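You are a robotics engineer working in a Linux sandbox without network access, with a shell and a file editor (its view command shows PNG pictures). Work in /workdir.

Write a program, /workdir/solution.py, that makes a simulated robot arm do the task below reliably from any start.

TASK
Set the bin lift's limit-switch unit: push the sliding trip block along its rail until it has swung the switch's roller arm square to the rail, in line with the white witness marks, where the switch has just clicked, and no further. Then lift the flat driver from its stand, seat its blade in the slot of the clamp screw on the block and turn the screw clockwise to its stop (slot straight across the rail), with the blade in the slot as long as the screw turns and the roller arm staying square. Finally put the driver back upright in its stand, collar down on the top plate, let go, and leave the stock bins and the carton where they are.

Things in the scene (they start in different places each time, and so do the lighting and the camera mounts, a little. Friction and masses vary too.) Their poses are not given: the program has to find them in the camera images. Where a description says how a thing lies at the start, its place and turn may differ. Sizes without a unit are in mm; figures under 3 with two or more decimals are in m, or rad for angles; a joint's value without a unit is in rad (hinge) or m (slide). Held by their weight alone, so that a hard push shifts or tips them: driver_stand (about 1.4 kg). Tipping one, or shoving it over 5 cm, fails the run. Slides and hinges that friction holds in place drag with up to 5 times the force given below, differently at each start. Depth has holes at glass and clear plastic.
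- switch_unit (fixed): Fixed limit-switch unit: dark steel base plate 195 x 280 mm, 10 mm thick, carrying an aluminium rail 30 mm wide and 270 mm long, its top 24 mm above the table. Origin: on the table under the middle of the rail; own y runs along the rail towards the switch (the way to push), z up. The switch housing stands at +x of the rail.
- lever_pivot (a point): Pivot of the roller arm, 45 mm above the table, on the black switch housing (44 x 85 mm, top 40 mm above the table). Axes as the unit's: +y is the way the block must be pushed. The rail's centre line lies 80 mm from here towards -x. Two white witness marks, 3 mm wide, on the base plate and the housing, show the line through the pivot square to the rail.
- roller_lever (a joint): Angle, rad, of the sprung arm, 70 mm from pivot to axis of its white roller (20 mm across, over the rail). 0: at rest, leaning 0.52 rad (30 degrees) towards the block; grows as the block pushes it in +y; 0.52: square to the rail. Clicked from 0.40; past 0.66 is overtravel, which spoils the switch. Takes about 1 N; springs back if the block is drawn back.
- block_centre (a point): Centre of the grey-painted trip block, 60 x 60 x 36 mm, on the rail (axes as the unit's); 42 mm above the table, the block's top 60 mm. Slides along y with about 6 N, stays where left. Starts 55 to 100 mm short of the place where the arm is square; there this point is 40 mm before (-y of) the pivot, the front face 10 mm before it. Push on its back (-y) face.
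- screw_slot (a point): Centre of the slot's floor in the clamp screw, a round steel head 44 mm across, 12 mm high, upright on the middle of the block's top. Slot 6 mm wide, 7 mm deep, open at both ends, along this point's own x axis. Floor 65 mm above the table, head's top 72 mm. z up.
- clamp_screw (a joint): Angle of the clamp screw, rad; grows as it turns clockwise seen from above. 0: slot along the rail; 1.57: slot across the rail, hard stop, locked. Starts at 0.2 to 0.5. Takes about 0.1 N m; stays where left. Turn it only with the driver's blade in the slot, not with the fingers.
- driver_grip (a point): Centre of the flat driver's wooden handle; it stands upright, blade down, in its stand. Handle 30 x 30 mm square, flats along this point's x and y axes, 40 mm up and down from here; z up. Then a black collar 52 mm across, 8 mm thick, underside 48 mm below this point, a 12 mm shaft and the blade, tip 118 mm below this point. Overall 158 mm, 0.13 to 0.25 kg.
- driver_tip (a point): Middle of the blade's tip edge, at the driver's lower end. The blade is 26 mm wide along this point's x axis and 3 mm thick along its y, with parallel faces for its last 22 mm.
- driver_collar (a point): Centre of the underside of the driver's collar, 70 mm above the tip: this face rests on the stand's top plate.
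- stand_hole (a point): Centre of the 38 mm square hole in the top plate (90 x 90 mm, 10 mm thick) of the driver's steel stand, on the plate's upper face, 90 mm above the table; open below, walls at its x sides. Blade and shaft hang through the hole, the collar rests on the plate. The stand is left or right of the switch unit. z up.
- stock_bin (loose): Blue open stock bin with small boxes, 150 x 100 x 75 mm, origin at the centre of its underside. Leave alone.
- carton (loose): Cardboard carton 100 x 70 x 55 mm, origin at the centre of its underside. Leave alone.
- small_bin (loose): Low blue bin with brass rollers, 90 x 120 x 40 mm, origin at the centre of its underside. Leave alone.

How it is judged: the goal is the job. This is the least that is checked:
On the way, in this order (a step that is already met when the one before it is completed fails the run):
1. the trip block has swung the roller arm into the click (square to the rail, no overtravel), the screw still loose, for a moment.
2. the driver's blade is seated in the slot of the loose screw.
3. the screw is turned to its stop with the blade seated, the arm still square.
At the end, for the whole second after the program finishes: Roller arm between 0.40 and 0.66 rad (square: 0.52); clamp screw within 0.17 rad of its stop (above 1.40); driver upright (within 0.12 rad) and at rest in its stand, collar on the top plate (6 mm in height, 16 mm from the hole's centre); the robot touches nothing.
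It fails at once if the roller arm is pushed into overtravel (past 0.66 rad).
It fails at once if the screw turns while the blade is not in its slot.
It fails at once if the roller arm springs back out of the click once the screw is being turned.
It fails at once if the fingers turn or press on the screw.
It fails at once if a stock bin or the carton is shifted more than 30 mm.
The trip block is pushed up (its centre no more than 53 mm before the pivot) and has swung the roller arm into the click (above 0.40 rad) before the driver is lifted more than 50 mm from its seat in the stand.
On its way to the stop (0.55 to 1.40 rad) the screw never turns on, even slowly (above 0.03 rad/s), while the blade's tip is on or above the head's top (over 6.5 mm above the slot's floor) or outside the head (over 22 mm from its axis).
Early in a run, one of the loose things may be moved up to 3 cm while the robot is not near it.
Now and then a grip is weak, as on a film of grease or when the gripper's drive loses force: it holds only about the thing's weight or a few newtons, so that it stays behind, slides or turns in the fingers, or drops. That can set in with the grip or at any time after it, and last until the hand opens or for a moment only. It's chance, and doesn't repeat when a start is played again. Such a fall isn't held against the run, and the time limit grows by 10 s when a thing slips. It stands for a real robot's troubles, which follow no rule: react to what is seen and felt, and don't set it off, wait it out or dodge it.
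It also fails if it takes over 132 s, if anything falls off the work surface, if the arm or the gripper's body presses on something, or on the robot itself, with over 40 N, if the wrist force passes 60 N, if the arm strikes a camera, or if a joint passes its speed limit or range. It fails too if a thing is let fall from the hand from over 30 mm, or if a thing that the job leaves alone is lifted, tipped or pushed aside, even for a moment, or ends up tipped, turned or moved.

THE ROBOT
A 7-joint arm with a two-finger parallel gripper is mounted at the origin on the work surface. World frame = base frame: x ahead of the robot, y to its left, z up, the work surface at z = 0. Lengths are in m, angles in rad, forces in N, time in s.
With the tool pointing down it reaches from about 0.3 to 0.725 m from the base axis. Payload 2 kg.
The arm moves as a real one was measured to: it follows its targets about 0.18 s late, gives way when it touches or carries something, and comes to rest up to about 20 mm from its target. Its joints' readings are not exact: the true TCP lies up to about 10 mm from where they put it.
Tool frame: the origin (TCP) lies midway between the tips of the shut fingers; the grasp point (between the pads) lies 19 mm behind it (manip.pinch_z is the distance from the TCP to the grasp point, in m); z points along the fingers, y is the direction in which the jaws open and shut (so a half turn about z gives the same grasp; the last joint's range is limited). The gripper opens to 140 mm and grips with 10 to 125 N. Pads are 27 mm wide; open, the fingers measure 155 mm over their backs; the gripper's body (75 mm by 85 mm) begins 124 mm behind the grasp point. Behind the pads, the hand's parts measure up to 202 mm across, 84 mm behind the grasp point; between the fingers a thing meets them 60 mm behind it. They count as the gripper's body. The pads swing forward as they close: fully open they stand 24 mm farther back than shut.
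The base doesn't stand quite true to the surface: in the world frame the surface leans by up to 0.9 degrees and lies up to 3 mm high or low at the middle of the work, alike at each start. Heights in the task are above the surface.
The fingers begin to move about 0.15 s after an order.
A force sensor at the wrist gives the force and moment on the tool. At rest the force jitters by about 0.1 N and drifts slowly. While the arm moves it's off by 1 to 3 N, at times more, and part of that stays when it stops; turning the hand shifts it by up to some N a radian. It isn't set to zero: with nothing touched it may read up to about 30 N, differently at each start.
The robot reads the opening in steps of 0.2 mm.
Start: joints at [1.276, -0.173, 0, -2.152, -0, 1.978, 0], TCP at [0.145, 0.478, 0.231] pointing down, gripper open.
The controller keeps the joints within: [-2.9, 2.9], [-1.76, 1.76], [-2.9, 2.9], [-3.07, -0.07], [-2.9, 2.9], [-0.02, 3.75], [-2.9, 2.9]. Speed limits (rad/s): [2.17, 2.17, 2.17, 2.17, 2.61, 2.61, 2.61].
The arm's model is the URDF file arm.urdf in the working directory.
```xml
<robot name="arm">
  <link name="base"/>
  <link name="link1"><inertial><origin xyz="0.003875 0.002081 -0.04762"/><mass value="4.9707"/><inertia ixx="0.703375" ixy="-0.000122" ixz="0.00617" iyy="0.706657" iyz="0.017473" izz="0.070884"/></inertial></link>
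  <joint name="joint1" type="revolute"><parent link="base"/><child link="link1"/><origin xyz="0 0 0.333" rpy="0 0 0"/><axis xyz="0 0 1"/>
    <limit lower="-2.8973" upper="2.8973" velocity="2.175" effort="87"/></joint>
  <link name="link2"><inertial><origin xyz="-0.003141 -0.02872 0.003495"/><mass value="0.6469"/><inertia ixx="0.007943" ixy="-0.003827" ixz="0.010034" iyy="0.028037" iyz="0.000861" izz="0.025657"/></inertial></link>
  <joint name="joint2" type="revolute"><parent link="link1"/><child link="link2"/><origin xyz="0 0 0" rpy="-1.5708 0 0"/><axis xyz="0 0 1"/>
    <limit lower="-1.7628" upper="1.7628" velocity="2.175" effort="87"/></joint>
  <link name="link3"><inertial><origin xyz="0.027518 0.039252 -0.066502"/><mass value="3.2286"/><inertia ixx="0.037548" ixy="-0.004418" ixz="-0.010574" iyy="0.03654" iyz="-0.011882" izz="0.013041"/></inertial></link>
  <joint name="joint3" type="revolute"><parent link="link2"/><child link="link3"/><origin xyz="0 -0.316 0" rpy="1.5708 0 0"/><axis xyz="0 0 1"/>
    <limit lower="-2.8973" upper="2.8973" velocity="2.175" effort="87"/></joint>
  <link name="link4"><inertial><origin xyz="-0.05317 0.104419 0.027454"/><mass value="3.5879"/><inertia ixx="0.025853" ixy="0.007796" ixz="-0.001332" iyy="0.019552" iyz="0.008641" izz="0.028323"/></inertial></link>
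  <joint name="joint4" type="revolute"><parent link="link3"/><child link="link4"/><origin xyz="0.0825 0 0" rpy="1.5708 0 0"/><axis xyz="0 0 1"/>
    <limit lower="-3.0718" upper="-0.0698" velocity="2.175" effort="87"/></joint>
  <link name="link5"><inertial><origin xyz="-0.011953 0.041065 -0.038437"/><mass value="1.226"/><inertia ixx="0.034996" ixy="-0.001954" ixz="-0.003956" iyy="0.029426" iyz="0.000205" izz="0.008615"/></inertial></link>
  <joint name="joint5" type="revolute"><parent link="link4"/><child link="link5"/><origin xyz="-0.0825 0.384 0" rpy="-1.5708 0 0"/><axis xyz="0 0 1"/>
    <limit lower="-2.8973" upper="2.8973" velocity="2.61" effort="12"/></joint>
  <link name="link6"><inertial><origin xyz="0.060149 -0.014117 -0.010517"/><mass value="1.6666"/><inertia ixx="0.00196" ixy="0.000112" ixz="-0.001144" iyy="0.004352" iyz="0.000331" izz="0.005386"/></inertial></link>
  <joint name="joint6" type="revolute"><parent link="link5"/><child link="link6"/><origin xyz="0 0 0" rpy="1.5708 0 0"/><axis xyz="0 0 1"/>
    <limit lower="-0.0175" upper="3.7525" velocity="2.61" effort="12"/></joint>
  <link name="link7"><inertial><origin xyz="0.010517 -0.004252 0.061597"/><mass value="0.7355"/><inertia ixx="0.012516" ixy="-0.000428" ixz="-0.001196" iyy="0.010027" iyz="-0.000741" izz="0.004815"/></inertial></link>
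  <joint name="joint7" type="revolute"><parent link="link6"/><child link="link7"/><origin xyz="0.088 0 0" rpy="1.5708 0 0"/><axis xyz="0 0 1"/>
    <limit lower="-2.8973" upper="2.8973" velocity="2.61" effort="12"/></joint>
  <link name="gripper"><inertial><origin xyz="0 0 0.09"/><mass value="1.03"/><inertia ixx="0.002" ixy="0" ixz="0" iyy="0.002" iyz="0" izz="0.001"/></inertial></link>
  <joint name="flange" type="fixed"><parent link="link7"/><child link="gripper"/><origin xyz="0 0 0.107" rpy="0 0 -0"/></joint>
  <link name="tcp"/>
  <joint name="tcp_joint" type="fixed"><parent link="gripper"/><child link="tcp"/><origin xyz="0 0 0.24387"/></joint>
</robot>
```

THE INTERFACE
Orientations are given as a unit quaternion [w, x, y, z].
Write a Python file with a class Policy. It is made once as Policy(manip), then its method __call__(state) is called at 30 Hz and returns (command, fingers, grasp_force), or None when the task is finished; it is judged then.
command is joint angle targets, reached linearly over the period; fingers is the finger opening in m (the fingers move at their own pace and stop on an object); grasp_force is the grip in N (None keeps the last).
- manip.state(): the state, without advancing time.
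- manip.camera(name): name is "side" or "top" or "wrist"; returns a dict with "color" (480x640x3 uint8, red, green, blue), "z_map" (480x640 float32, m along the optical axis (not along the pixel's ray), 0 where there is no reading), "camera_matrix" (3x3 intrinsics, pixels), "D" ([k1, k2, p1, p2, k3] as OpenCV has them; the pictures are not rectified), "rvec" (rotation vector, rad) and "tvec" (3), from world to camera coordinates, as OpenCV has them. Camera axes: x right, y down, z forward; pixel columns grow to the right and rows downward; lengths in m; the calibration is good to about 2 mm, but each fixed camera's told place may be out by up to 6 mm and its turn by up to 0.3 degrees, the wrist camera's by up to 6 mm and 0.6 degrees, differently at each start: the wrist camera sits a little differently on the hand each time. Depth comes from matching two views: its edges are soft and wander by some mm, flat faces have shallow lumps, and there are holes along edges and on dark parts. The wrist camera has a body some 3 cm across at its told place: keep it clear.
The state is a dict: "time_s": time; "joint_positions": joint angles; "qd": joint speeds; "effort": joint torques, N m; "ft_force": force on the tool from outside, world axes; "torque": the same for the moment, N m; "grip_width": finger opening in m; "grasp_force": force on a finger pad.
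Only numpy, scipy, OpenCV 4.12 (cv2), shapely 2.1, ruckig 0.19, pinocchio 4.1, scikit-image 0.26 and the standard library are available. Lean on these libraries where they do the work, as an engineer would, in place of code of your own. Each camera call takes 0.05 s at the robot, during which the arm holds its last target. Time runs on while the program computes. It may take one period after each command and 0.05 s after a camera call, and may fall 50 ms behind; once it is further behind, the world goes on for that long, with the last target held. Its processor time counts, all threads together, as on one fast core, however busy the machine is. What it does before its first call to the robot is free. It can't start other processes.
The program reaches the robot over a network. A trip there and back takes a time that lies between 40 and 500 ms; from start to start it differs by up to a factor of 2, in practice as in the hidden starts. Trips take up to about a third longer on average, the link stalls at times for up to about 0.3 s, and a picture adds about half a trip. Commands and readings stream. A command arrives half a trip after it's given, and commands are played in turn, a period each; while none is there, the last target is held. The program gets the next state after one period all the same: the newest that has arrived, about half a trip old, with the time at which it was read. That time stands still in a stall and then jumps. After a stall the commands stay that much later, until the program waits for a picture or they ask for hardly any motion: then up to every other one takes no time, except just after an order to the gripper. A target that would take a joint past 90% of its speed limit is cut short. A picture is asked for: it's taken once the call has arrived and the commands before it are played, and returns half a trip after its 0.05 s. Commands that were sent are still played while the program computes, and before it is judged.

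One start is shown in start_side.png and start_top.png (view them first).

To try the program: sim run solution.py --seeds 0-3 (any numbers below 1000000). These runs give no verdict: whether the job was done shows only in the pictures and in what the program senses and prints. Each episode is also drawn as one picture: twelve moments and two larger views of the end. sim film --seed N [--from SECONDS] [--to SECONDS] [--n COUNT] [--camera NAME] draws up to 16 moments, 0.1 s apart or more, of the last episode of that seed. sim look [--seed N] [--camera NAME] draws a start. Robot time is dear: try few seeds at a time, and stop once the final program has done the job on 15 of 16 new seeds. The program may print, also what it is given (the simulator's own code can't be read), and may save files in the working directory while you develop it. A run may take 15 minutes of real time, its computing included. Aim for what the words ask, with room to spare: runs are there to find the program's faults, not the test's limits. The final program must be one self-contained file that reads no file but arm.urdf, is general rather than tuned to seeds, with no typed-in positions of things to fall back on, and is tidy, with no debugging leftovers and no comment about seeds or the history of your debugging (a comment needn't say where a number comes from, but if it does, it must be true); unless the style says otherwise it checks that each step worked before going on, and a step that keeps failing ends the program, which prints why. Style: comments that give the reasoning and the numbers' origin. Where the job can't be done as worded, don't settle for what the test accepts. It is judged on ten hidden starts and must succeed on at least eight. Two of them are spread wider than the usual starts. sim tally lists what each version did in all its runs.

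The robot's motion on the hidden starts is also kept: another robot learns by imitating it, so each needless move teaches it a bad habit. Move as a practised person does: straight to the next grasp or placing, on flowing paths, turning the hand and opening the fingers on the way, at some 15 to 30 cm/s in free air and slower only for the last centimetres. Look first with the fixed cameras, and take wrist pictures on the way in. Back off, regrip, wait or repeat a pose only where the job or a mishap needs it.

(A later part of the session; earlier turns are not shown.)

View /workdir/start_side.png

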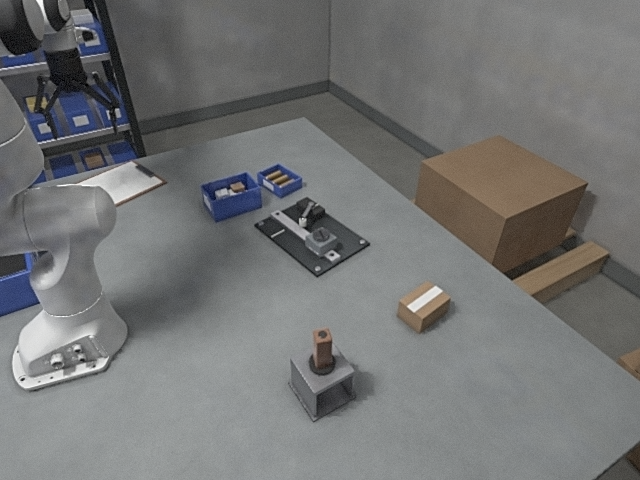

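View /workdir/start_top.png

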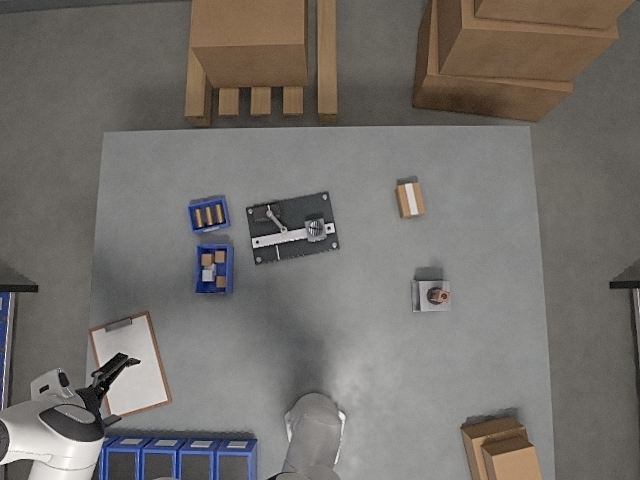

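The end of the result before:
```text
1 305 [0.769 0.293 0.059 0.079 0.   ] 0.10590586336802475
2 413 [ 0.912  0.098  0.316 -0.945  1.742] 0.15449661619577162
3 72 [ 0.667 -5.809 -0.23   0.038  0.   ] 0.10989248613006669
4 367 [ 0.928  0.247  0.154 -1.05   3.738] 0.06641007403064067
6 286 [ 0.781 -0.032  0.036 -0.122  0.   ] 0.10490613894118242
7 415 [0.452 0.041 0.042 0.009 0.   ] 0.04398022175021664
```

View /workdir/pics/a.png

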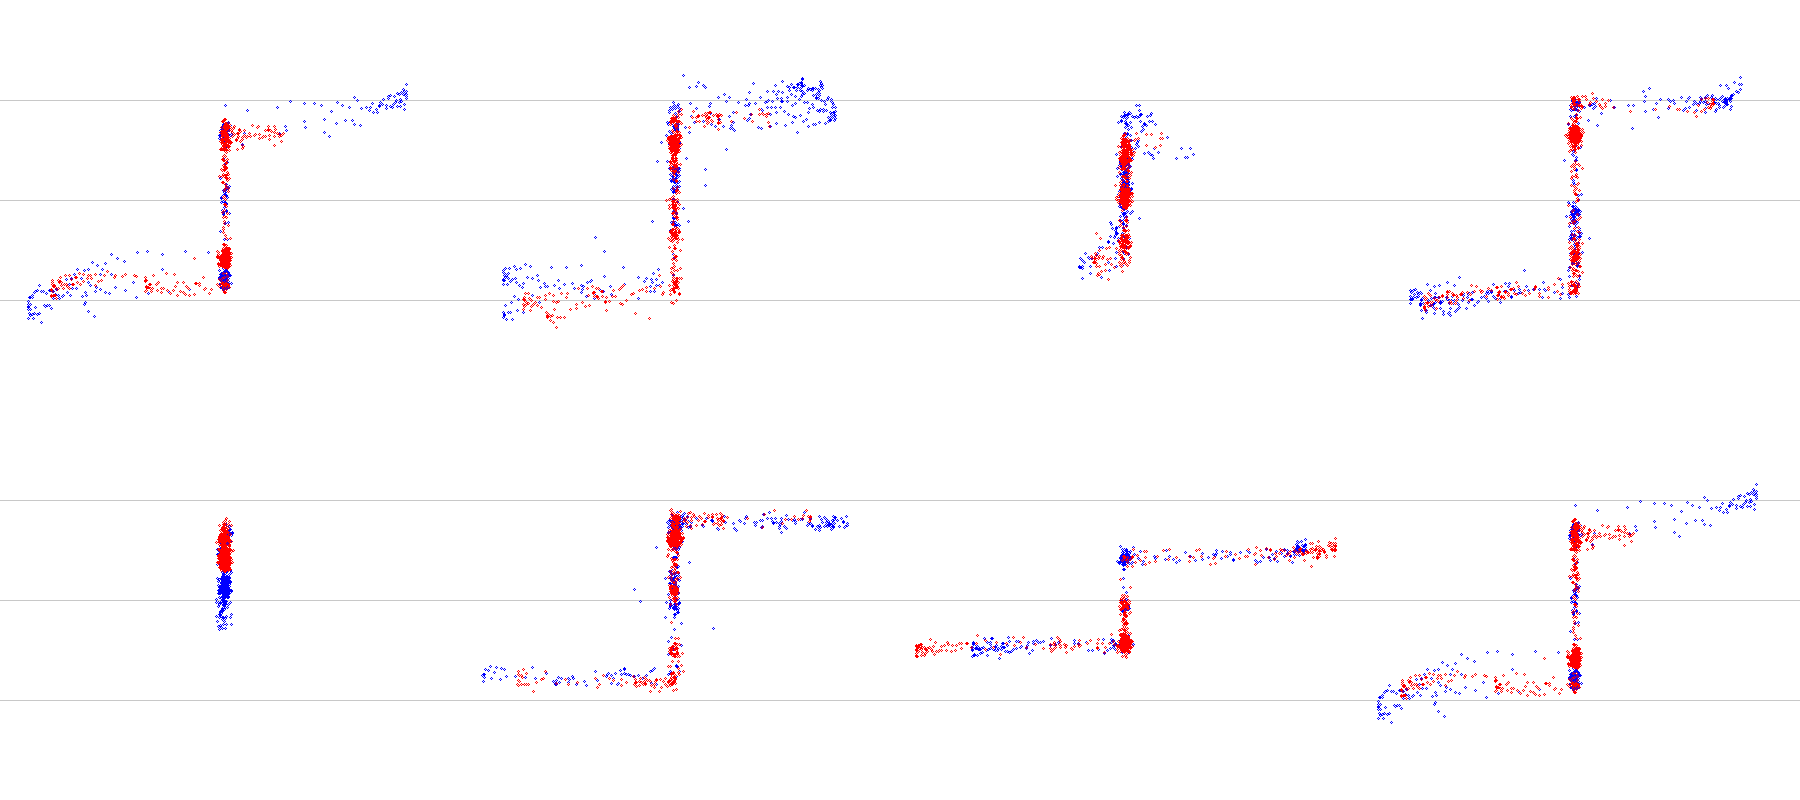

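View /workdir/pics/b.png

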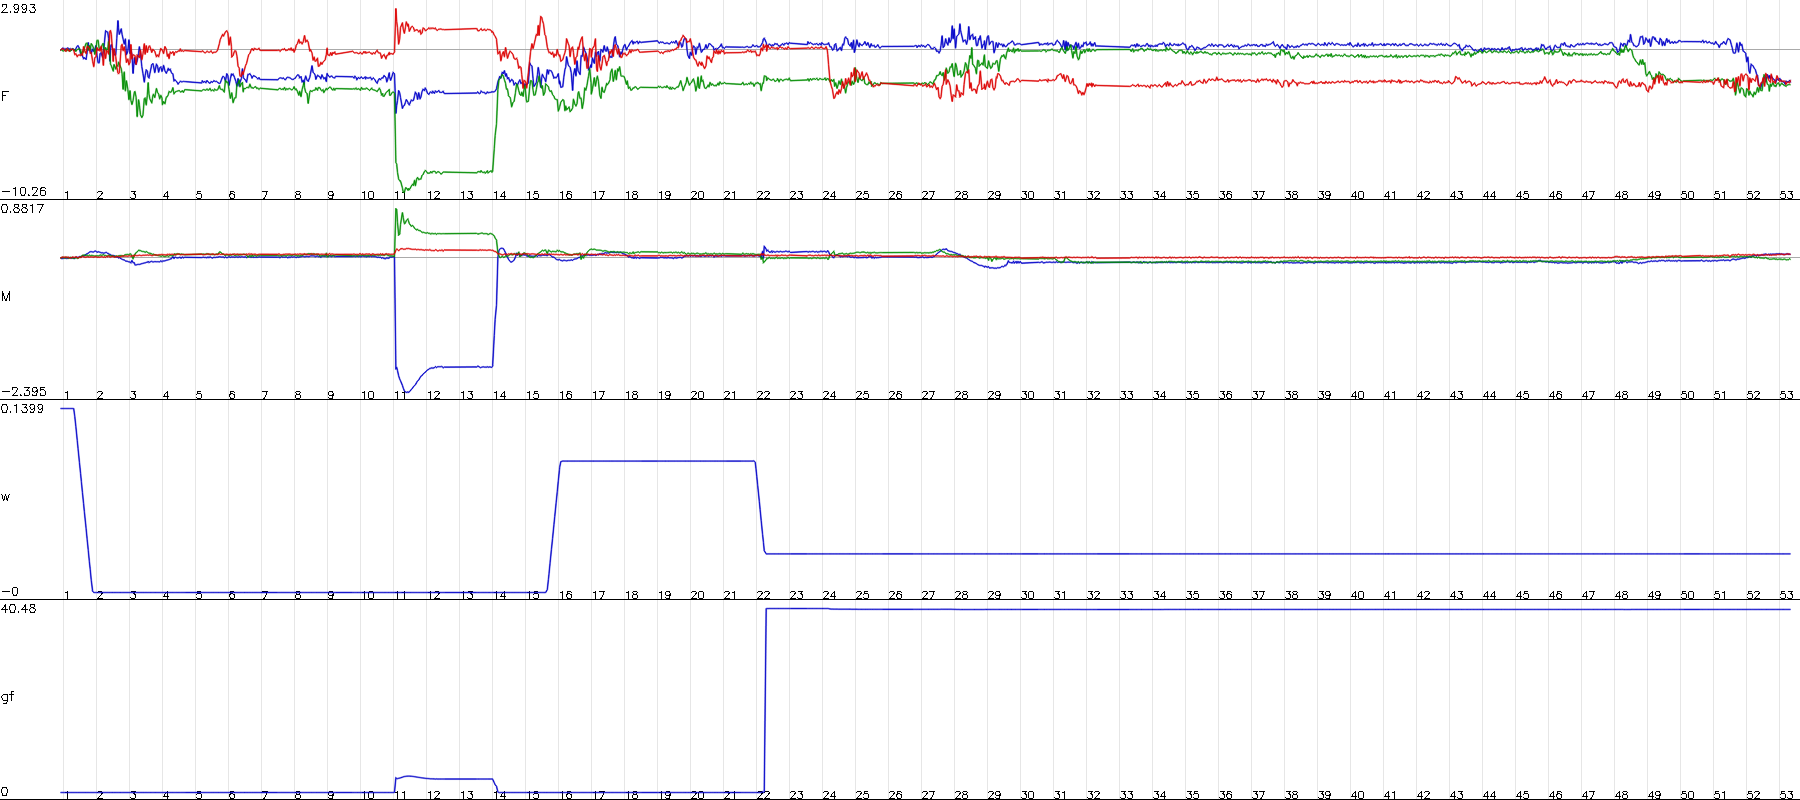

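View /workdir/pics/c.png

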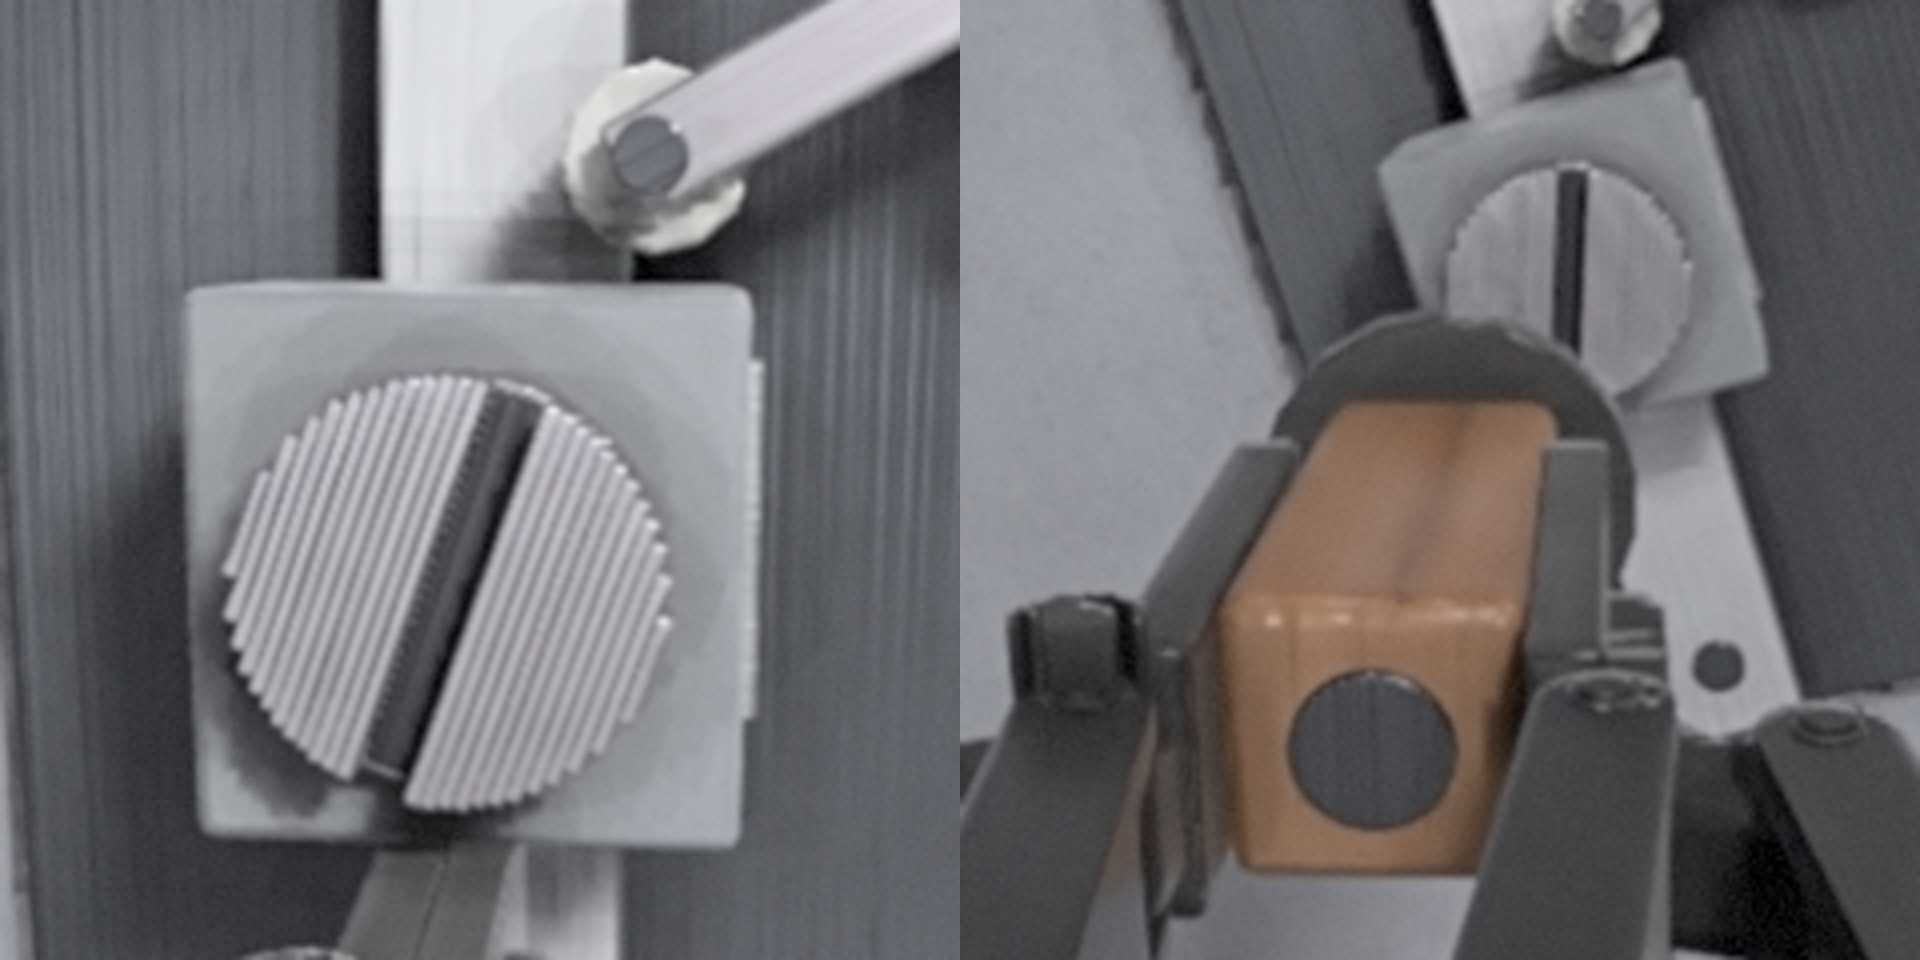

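```bash
cd /workdir; cat > dev/o.py <<'E'
import sys; sys.path.insert(0,'dev')
from base import *; from v import hcol
np.set_printoptions(suppress=True,precision=3,linewidth=160)
log,p=pickle.load(open('data/ex1_243.pkl','rb'))
def plane(c):
    P,ok=cloud(c); Q=P[ok][::11]; A=np.c_[Q[:,:2],np.ones(len(Q))]; rng=np.random.default_rng(0); lo=np.where(abs(Q[:,2])<.02)[0]
    best=max((np.linalg.solve(A[i],Q[i,2]) for i in (rng.choice(lo,3,replace=False) for _ in range(200))),key=lambda co:(abs(Q[:,2]-A@co)<.0015).sum()-3*(Q[:,2]-A@co<-.004).sum())
    for _ in range(3): k=abs(Q[:,2]-A@best)<.002; best=np.linalg.lstsq(A[k],Q[k,2],rcond=None)[0]
    return best,P,ok,(Q[:,2]-A@best)[k].std()
def ortho(c,cen,yaw,z,half,res):
    co,P,ok,_=plane(c); n=np.r_[-co[:2],1];n/=np.linalg.norm(n); ex=np.array([np.cos(yaw),np.sin(yaw),0]); ex-=n*(ex@n); ey=np.cross(n,ex)
    o=np.r_[cen,co@[*cen,1]]+n*z; g=np.arange(-half,half,res); X,Y=np.meshgrid(g,-g)
    W=o+X[...,None]*ex+Y[...,None]*ey
    uv=cv2.projectPoints(W.reshape(-1,3),np.array(c['rvec']),np.array(c['tvec']),np.array(c['camera_matrix']),np.array(c['D']))[0].reshape(*X.shape,2).astype(np.float32)
    im=cv2.remap(c['color'][...,::-1],uv,None,cv2.INTER_CUBIC)
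    for v in np.arange(-half,half,.02):
        i=int(round((v+half)/res)); im[i,::4]=(0,255,0); im[::4,i]=(0,255,0); cv2.putText(im,'%d'%round(v*1e3),(i,10),0,.35,(0,0,255));cv2.putText(im,'%d'%round(-v*1e3),(0,i),0,.35,(0,0,255))
    return im
if __name__=='__main__':
  H=[]
  for k in p:
    if k[0]=='w':
        co,P,ok,sd=plane(p[k]); T=fk(p[k]['state']['joint_positions']); print(k,np.degrees(co[:2]),1e3*co@[*T[:2,3],1],sd*1e3,np.degrees(np.arctan2(T[1,0],T[0,0])))
        h=P[...,2]-P[...,:2]@co[:2]-co[2]
        hi,e=np.histogram(h[ok],np.arange(.005,.19,.0005)); hi=ndi.gaussian_filter1d(hi*1.,1); print('    peaks',(e[:-1][(hi==ndi.maximum_filter1d(hi,9))&(hi>250)]*1e3+.25))
        if k in('wrist4','wrist5','wrist12'): H.append(hcol(h,ok,-.01,{'wrist4':.09,'wrist5':.19,'wrist12':.26}[k]))
  a=np.hstack([ortho(p['wrist12'],[.428,.012],-.0275,.010,.16,1/3000),ortho(p['wrist11'],[.428,.012],-.0275,.010,.16,1/3000)])
  s=np.hstack([cv2.resize(p[k]['color'][y:y+80,x:x+160,::-1],None,fx=6,fy=6,interpolation=cv2.INTER_CUBIC) for k,x,y in(('side8',120,130),('side10',190,205))])
  cv2.imwrite('pics/a.png',np.vstack([a,np.hstack(H),s]))
E
python3 dev/o.py
```

View /workdir/pics/a.png

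```text
wrist0 [2.044 1.164] 4.118092017304935 0.8235019883200286 73.11001734044345
    peaks [  5.25  11.75  89.75 102.25]
wrist1 [ 0.883 -1.203] 3.0661908378603355 0.8163938703399187 -90.45596997136617
    peaks [10.25 24.25 40.25 55.25 60.25 71.75]
wrist2 [ 0.926 -1.025] 3.0840548059125794 0.728873654661447 -90.49779800325305
    peaks [10.25 24.25 40.25 54.75 60.25 71.75]
wrist3 [ 0.973 -0.839] 3.0806440575503684 0.6736894261923712 -90.50858638554223
    peaks [ 10.25  14.75  23.75  60.25  65.25  71.75 122.25 148.25 152.75 156.75 166.75 180.75]
wrist4 [ 1.087 -0.689] 3.36280213897603 0.6766649232445894 -91.012540295641
    peaks [ 10.25  23.75  40.25  54.75  60.25  65.75  72.25 122.25 125.75 155.25 161.25 167.25 180.75]
wrist5 [ 2.038 -0.035] 5.309174667084462 0.8209862517522499 -12.909228139171923
    peaks [  5.25  10.25  90.25 178.25]
wrist6 [1.946 0.071] 5.266802152125225 0.7368083061992875 -12.777602903822578
    peaks [  5.25  10.25  90.25  98.25 178.25]
wrist7 [1.943 0.066] 5.2898813123940585 0.7394208040003708 -12.774051762531805
    peaks [  5.25  10.25  24.25  90.25  98.25 178.75]
wrist8 [ 2.041 -0.021] 5.444057400808685 0.8149384931904587 -12.907323181100367
    peaks [ 5.25 10.25 24.25 90.25]
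wrist9 [ 1.859 -0.696] 3.6900795201248915 0.8248512017380348 66.49707651631884
    peaks [10.25 23.75 60.25 72.25]
wrist10 [ 1.859 -0.665] 3.501262437795532 0.7864609222526281 66.55824402155079
    peaks [ 9.75 23.75 60.25]
wrist11 [ 1.681 -1.051] 3.483236146353496 0.7895815278146647 -0.5256428156235731
    peaks [ 10.25  24.25  39.75  60.25 169.25]
wrist12 [ 1.107 -0.82 ] 3.6091323908979263 0.7836316981127338 -109.30946792109698
    peaks [10.25 24.25 40.25 54.75 60.25 72.25]
```

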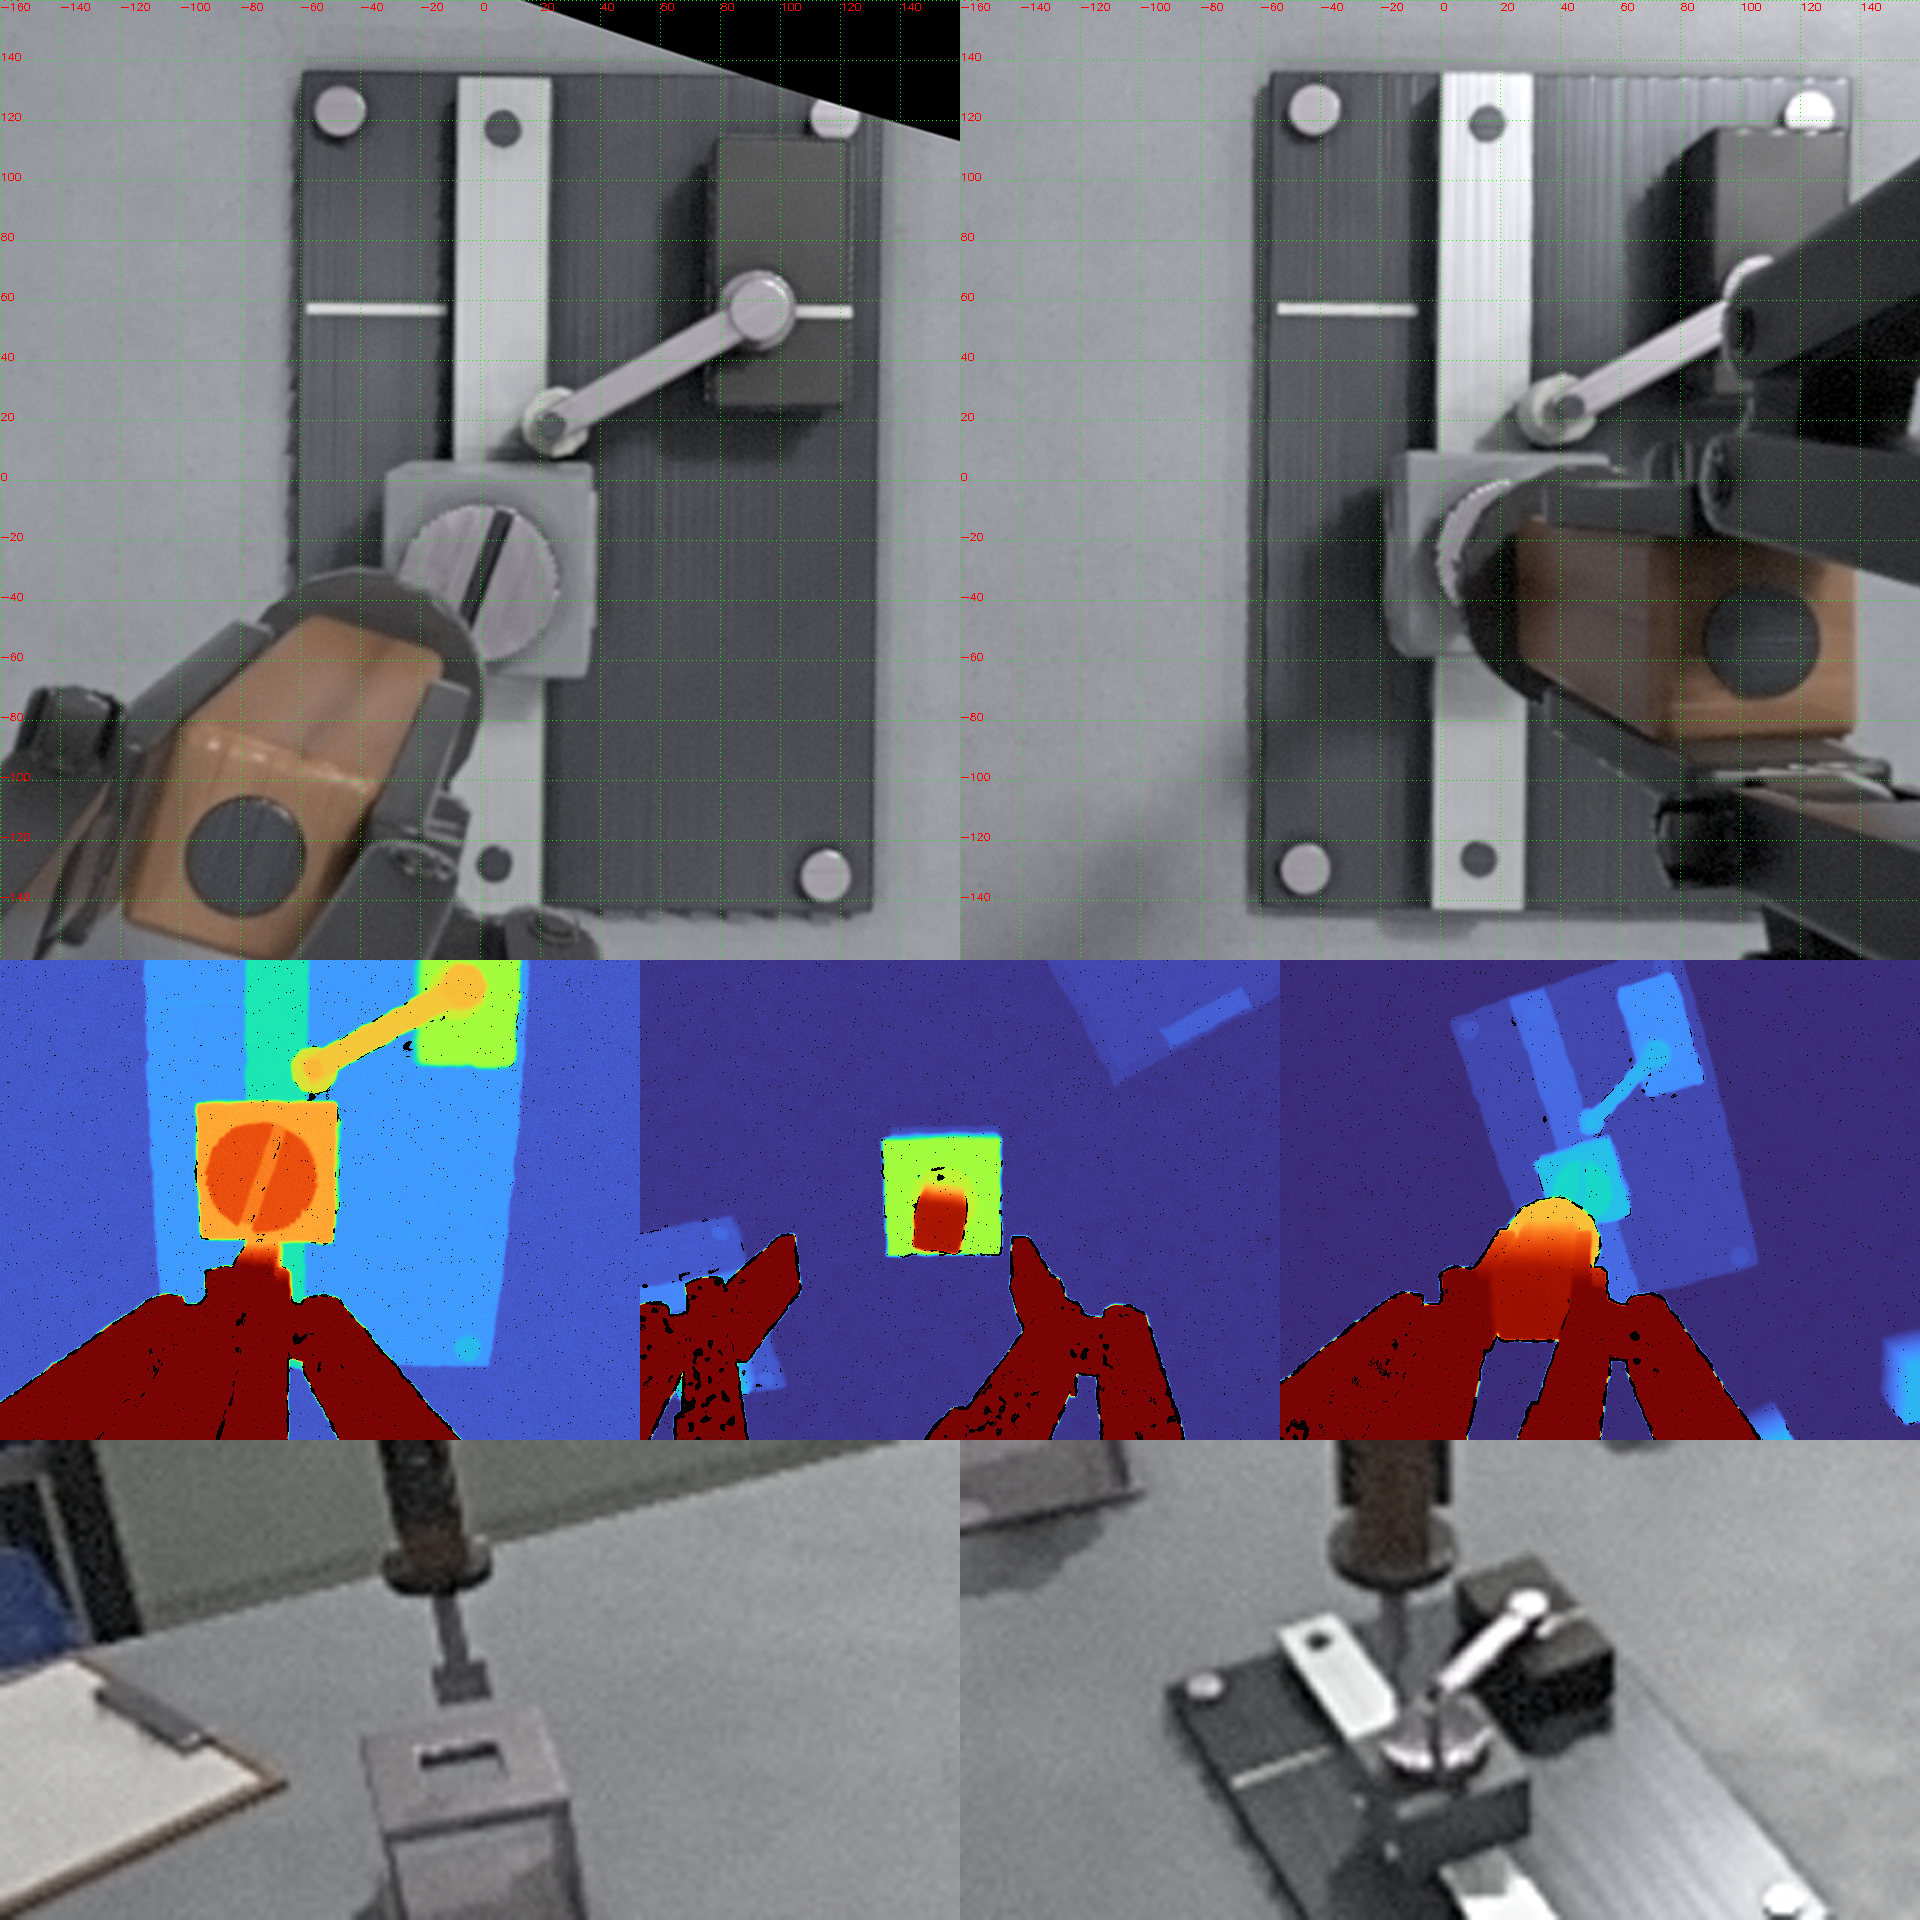

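```bash
cd /workdir; cat dev/base.py > dev/ex2.py; cat >> dev/ex2.py <<'E'
class Policy:
    def __init__(s,m): s.m=m; s.g=s.run(); s.log=[]
    def __call__(s,st):
        s.st=st
        try: next(s.g)
        except StopIteration:
            pickle.dump(s.log,open('data/ex2.pkl','wb')); return None
        s.log.append(dict(st,cmd=s.q.copy())); return s.q,.03,40
    def run(s):
        s.q=np.array(s.st['joint_positions']); rng=np.random.default_rng(0)
        for x,y,z,yaw in[(.3,.4,.27,0),(.5,.35,.27,0),(.62,.1,.2,1),(.6,0,.13,-1.5),(.48,0,.13,-1.5),(.38,0,.13,0),(.36,0,.25,1),(.5,0,.22,0),(.55,-.3,.27,0),(.3,-.35,.27,0)]:
            q0=s.q.copy(); q1=q0
            for u in(.3,.6,1): q1=ik(down((1-u)*fk(q0)[:3,3]+u*np.array([x,y,z]),(1-u)*(q0[0]-q0[6])+u*yaw),q1)
            for i in range(1,67): u=i/66; s.q=q0+(q1-q0)*u*u*(3-2*u); yield
            J=pin.computeFrameJacobian(M,DA,q1,M.getFrameId('gripper'),pin.LOCAL_WORLD_ALIGNED)
            K=np.diag([40,30,50,25,35,25,10.])+J.T@np.diag([400]*3+[15]*3)@J
            sg=rng.choice([-1,1],7); fr=np.array([.75,.9,.7,.93,.85,.78,.45]); b=np.array([.1,-1.6,0,.85,0,0,0])
            for d in(1,-1):
                for i in range(120):
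                    if i<100: q1=q1+d*sg*.012/30
                    s.q=q1+np.linalg.solve(K,b+fr*sg*d*min(1,-1+i/4)); yield
E
sim run dev/ex2.py --seeds 5
cat > dev/id3.py <<'E'
import sys; sys.path.insert(0,'dev')
from base import *; from plot import plot
np.set_printoptions(suppress=True,precision=3,linewidth=180)
log=pickle.load(open('data/ex2.pkl','rb'))
g=lambda k:np.array([l[k] for l in log]); t=g('time_s');q=g('joint_positions');c=g('cmd');qd=g('qd')
rows=[]
for n in range(10):
    o=[]
    for d in(0,1):
        i=n*306+66+d*120+np.arange(75,105); qm=q[i].mean(0); v=np.polyfit(t[i],q[i],1)[0]
        J=pin.computeFrameJacobian(M,DA,qm,M.getFrameId('gripper'),pin.LOCAL_WORLD_ALIGNED)
        K=np.diag([40,30,50,25,35,25,10.])+J.T@np.diag([400]*3+[15]*3)@J; D=np.diag([4,6,5,5,3,2,1.])+J.T@np.diag([37]*3+[2]*3)@J
        o.append((K@(c[i-10].mean(0)-qm)-D@v,v,qm))
    f=(o[0][0]-o[1][0])/2*np.sign(o[0][1]-o[1][1]); b=(o[0][0]+o[1][0])/2; qm=(o[0][2]+o[1][2])/2; G=pin.computeGeneralizedGravity(M,DA,qm).copy()
    print('f',f,'b',b,'G',G[[1,3,4,5]].round(1),'vmin',(np.minimum(abs(o[0][1]),abs(o[1][1]))*1e3).round()); rows.append((qm,f,b,G))
pickle.dump(rows,open('data/rows.pkl','wb'))
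plot([('j%d'%(j+1),[np.clip(qd[:,j],-.03,.03),np.clip(np.gradient(c[:,j])*30,-.03,.03)]) for j in range(7)],t,'pics/a.png',H=130)
E
python3 dev/id3.py
```

View /workdir/pics/a.png

```text
seed 5: ran (103.43 s)
  peaks (forces smoothed over 0.04 s; joint_speed as a share of its limit): {'wrist_N': 1.15, 'joint_speed': 0.6}
seed 5 drawn, picture: /workdir/pics/film_14_5.png
1 run
f [0.95  1.166 0.83  1.129 0.744 0.847 0.484] b [ 0.329 -1.578  0.357  0.762  0.176 -0.112  0.03 ] G [-25.6  23.9   0.5   2.4] vmin [12. 12. 12. 12. 12. 12. 12.]
f [0.8   1.364 0.688 1.131 0.754 0.846 0.463] b [ 0.269 -2.093  0.261  0.928  0.18  -0.046  0.062] G [-36.3  24.2   0.7   2.7] vmin [11. 12. 11. 12. 11.  9. 11.]
f [0.967 1.219 0.838 0.95  0.74  0.792 0.457] b [ 0.182 -2.199  0.138  0.887  0.031 -0.011  0.053] G [-39.9  24.    0.7   2.6] vmin [12. 12. 12. 12. 12. 12. 12.]
f [0.921 1.751 0.694 1.415 0.791 0.701 0.475] b [ 0.05  -2.272  0.123  0.921  0.175 -0.008  0.064] G [-37.9  22.7   0.5   2.5] vmin [12. 12. 12. 12. 12. 12. 12.]
f [0.917 1.068 0.792 1.013 0.746 0.756 0.472] b [ 0.1   -1.73   0.088  0.682  0.191 -0.03   0.046] G [-25.8  21.9   0.4   2.5] vmin [12. 12. 12. 12. 12. 12. 12.]
f [0.842 0.776 0.683 1.055 0.782 0.844 0.48 ] b [ 0.086 -1.38   0.086  0.609  0.063 -0.121  0.04 ] G [-14.1  22.4   0.5   2.5] vmin [12. 12. 12. 12. 12. 12. 12.]
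f [0.853 0.821 0.727 1.063 0.729 0.824 0.435] b [ 0.046 -1.506  0.145  0.963  0.023  0.021  0.049] G [-9.8 24.2  0.8  2.7] vmin [12. 12. 12. 12. 12. 12. 12.]
f [0.828 1.235 0.703 1.172 0.789 0.742 0.476] b [ 0.089 -1.699  0.065  0.688  0.118 -0.102  0.071] G [-26.3  23.6   0.6   2.5] vmin [12. 12. 12. 12. 12. 12. 12.]
f [0.84  1.251 0.709 0.993 0.792 0.83  0.48 ] b [-0.095 -2.188 -0.064  0.908  0.052 -0.043  0.061] G [-39.2  24.1   0.8   2.6] vmin [12. 12. 12. 12. 12. 10. 12.]
f [1.203 0.949 1.117 1.078 0.789 0.87  0.54 ] b [ 0.203 -1.768  0.219  0.817 -0.031 -0.084 -0.017] G [-21.8  24.1   0.7   2.6] vmin [12. 12. 12. 12. 12. 12. 12.]
```

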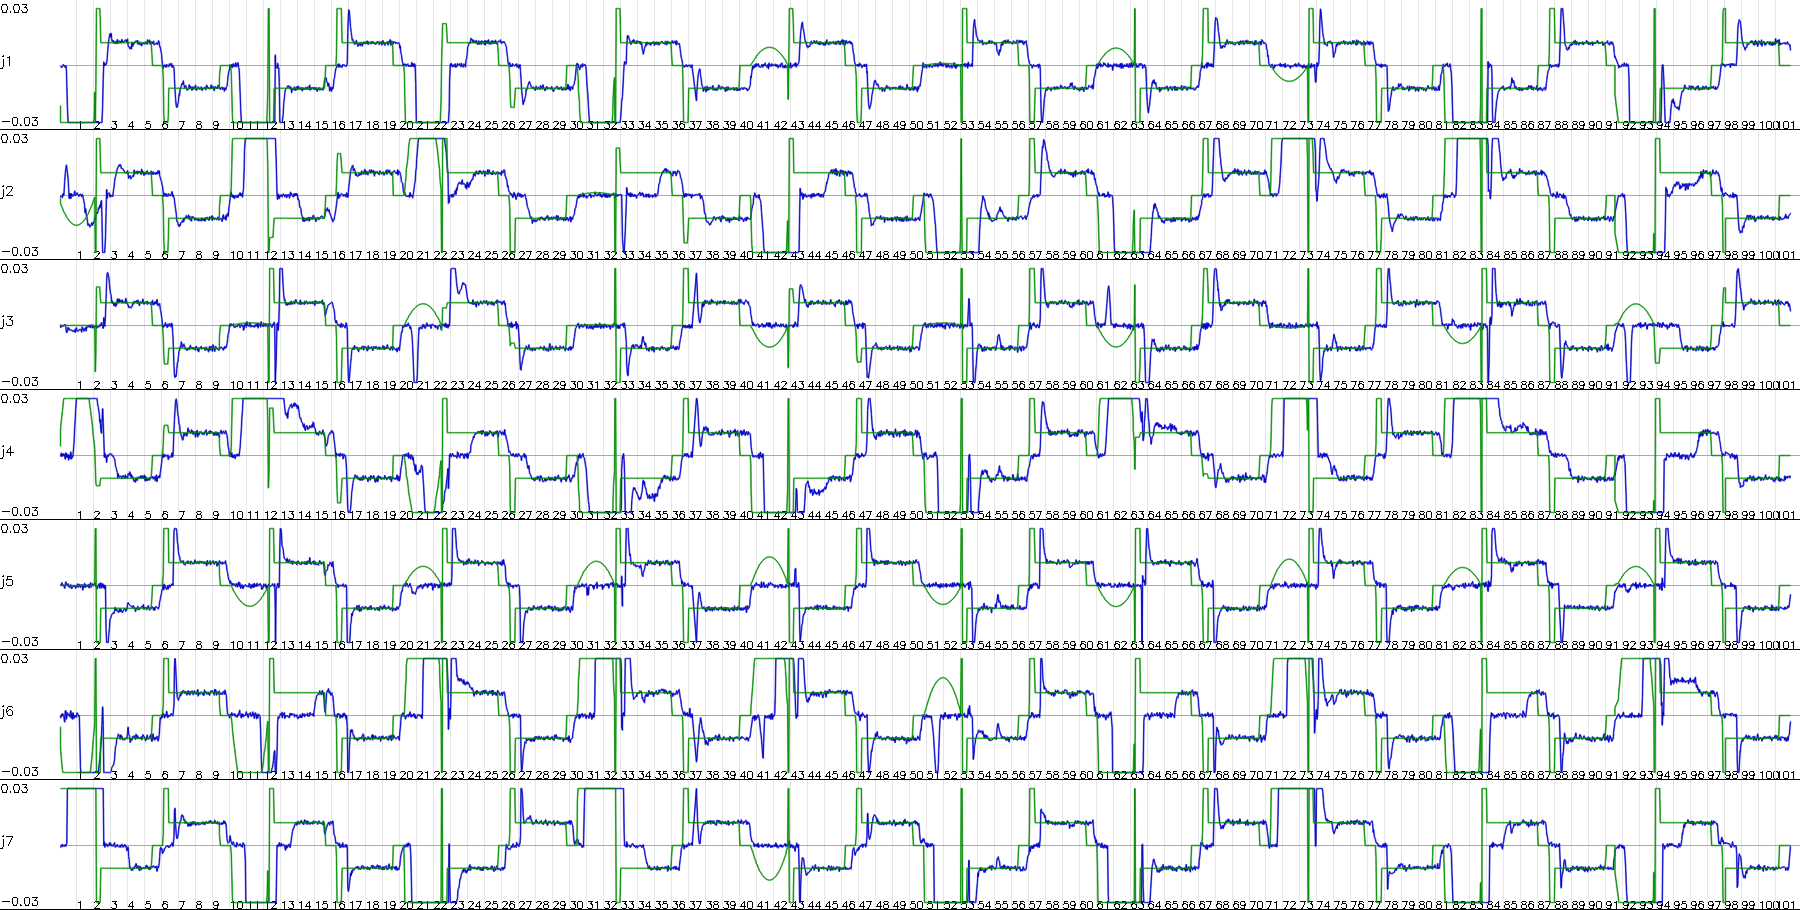

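```bash
cd /workdir; cat > dev/id4.py <<'E'
import sys; sys.path.insert(0,'dev')
from base import *
np.set_printoptions(suppress=True,precision=3,linewidth=180)
log=pickle.load(open('data/ex2.pkl','rb')); rows=pickle.load(open('data/rows.pkl','rb'))
g=lambda k:np.array([l[k] for l in log]); t=g('time_s');q=g('joint_positions');c=g('cmd');qd=g('qd');ef=g('effort')
r=ef-np.array([pin.computeGeneralizedGravity(M,DA,x).copy() for x in q]); F=[]
for n in range(10):
    i=n*306+66+np.arange(80,108); f=abs(r[i].mean(0)-r[i+100].mean(0))/2; F.append(f); print(f,rows[n][3][[1,3]])
F=np.array(F);G=np.array([x[3] for x in rows]);B=np.array([x[2] for x in rows]);Q=np.array([x[0] for x in rows])
print(F.mean(0),F.std(0),np.polyfit(abs(G[:,1]),F[:,1],1))
A=[]
for qq,gg in zip(Q,G):
    J=pin.computeFrameJacobian(M,DA,qq,M.getFrameId('gripper'),pin.LOCAL_WORLD_ALIGNED).copy(); cols=[J[2],gg]
    for a in(0,1):
        M.gravity.linear=-9.81*np.eye(3)[a]; cols.append(pin.computeGeneralizedGravity(M,DA,qq).copy())
    M.gravity.linear=np.array([0,0,-9.81]); A.append(np.c_[np.array(cols).T,np.eye(7)])
A=np.vstack(A)
for sel in(range(11),[0,2,3,4,5,6,7,8,9,10],[0,1,2,3],[1,4,5,6,7,8,9,10]):
    sel=list(sel);x=np.linalg.lstsq(A[:,sel],B.ravel(),rcond=None)[0]; print(x.round(4).tolist(),(B.ravel()-A[:,sel]@x).reshape(-1,7).std(0))
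print(Q)
E
python3 dev/id4.py
```

```text
[0.8   0.982 0.668 0.948 0.719 0.78  0.451] [-25.598  23.902]
[0.774 1.155 0.659 0.962 0.716 0.782 0.445] [-36.279  24.246]
[0.809 1.185 0.682 0.936 0.711 0.769 0.433] [-39.881  23.985]
[0.776 1.179 0.654 0.947 0.706 0.749 0.451] [-37.902  22.686]
[0.798 0.989 0.659 0.931 0.725 0.761 0.438] [-25.818  21.934]
[0.784 0.77  0.655 0.931 0.72  0.784 0.449] [-14.148  22.418]
[0.779 0.721 0.658 0.962 0.718 0.782 0.428] [-9.83  24.231]
[0.771 0.99  0.645 0.948 0.707 0.768 0.439] [-26.289  23.642]
[0.78  1.177 0.642 0.938 0.72  0.768 0.437] [-39.195  24.143]
[0.784 0.898 0.666 0.942 0.714 0.776 0.444] [-21.796  24.131]
[0.786 1.005 0.659 0.945 0.716 0.772 0.441] [0.012 0.162 0.011 0.011 0.006 0.011 0.007] [0.016 0.558]
[2.8047, 0.0014, -0.0059, 0.0002, 0.1082, -0.2173, 0.1221, -0.4918, 0.0959, -0.2915, 0.046] [0.082 0.101 0.09  0.089 0.076 0.042 0.024]
[2.9417, -0.0058, 0.0002, 0.1083, -0.1851, 0.122, -0.5236, 0.0967, -0.3001, 0.046] [0.082 0.102 0.09  0.089 0.076 0.042 0.024]
[0.482, 0.0351, -0.0197, 0.003] [0.19  0.143 0.218 0.102 0.072 0.049 0.024]
[0.0286, 0.1258, -1.0498, 0.1418, 0.1432, 0.08, -0.1271, 0.0458] [0.116 0.11  0.113 0.105 0.079 0.045 0.024]
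[[ 0.948 -0.17   0.018 -2.09  -0.023  1.862  0.906]
 [ 0.591  0.137  0.019 -1.636  0.017  1.834  0.628]
 [ 0.18   0.26   0.019 -1.703  0.02   1.983 -0.863]
 [ 0.022  0.237 -0.022 -1.963  0.017  2.179  1.478]
 [ 0.021 -0.107  0.019 -2.394 -0.024  2.267  1.479]
 [ 0.021 -0.463 -0.021 -2.7   -0.021  2.22  -0.022]
 [-0.018 -0.651 -0.022 -2.486  0.02   1.895 -1.022]
 [ 0.021 -0.144 -0.021 -2.191  0.018  2.028  0.017]
 [-0.518  0.233  0.019 -1.562  0.019  1.815 -0.481]
 [-0.882 -0.288 -0.022 -2.169  0.021  1.902 -0.843]]
```

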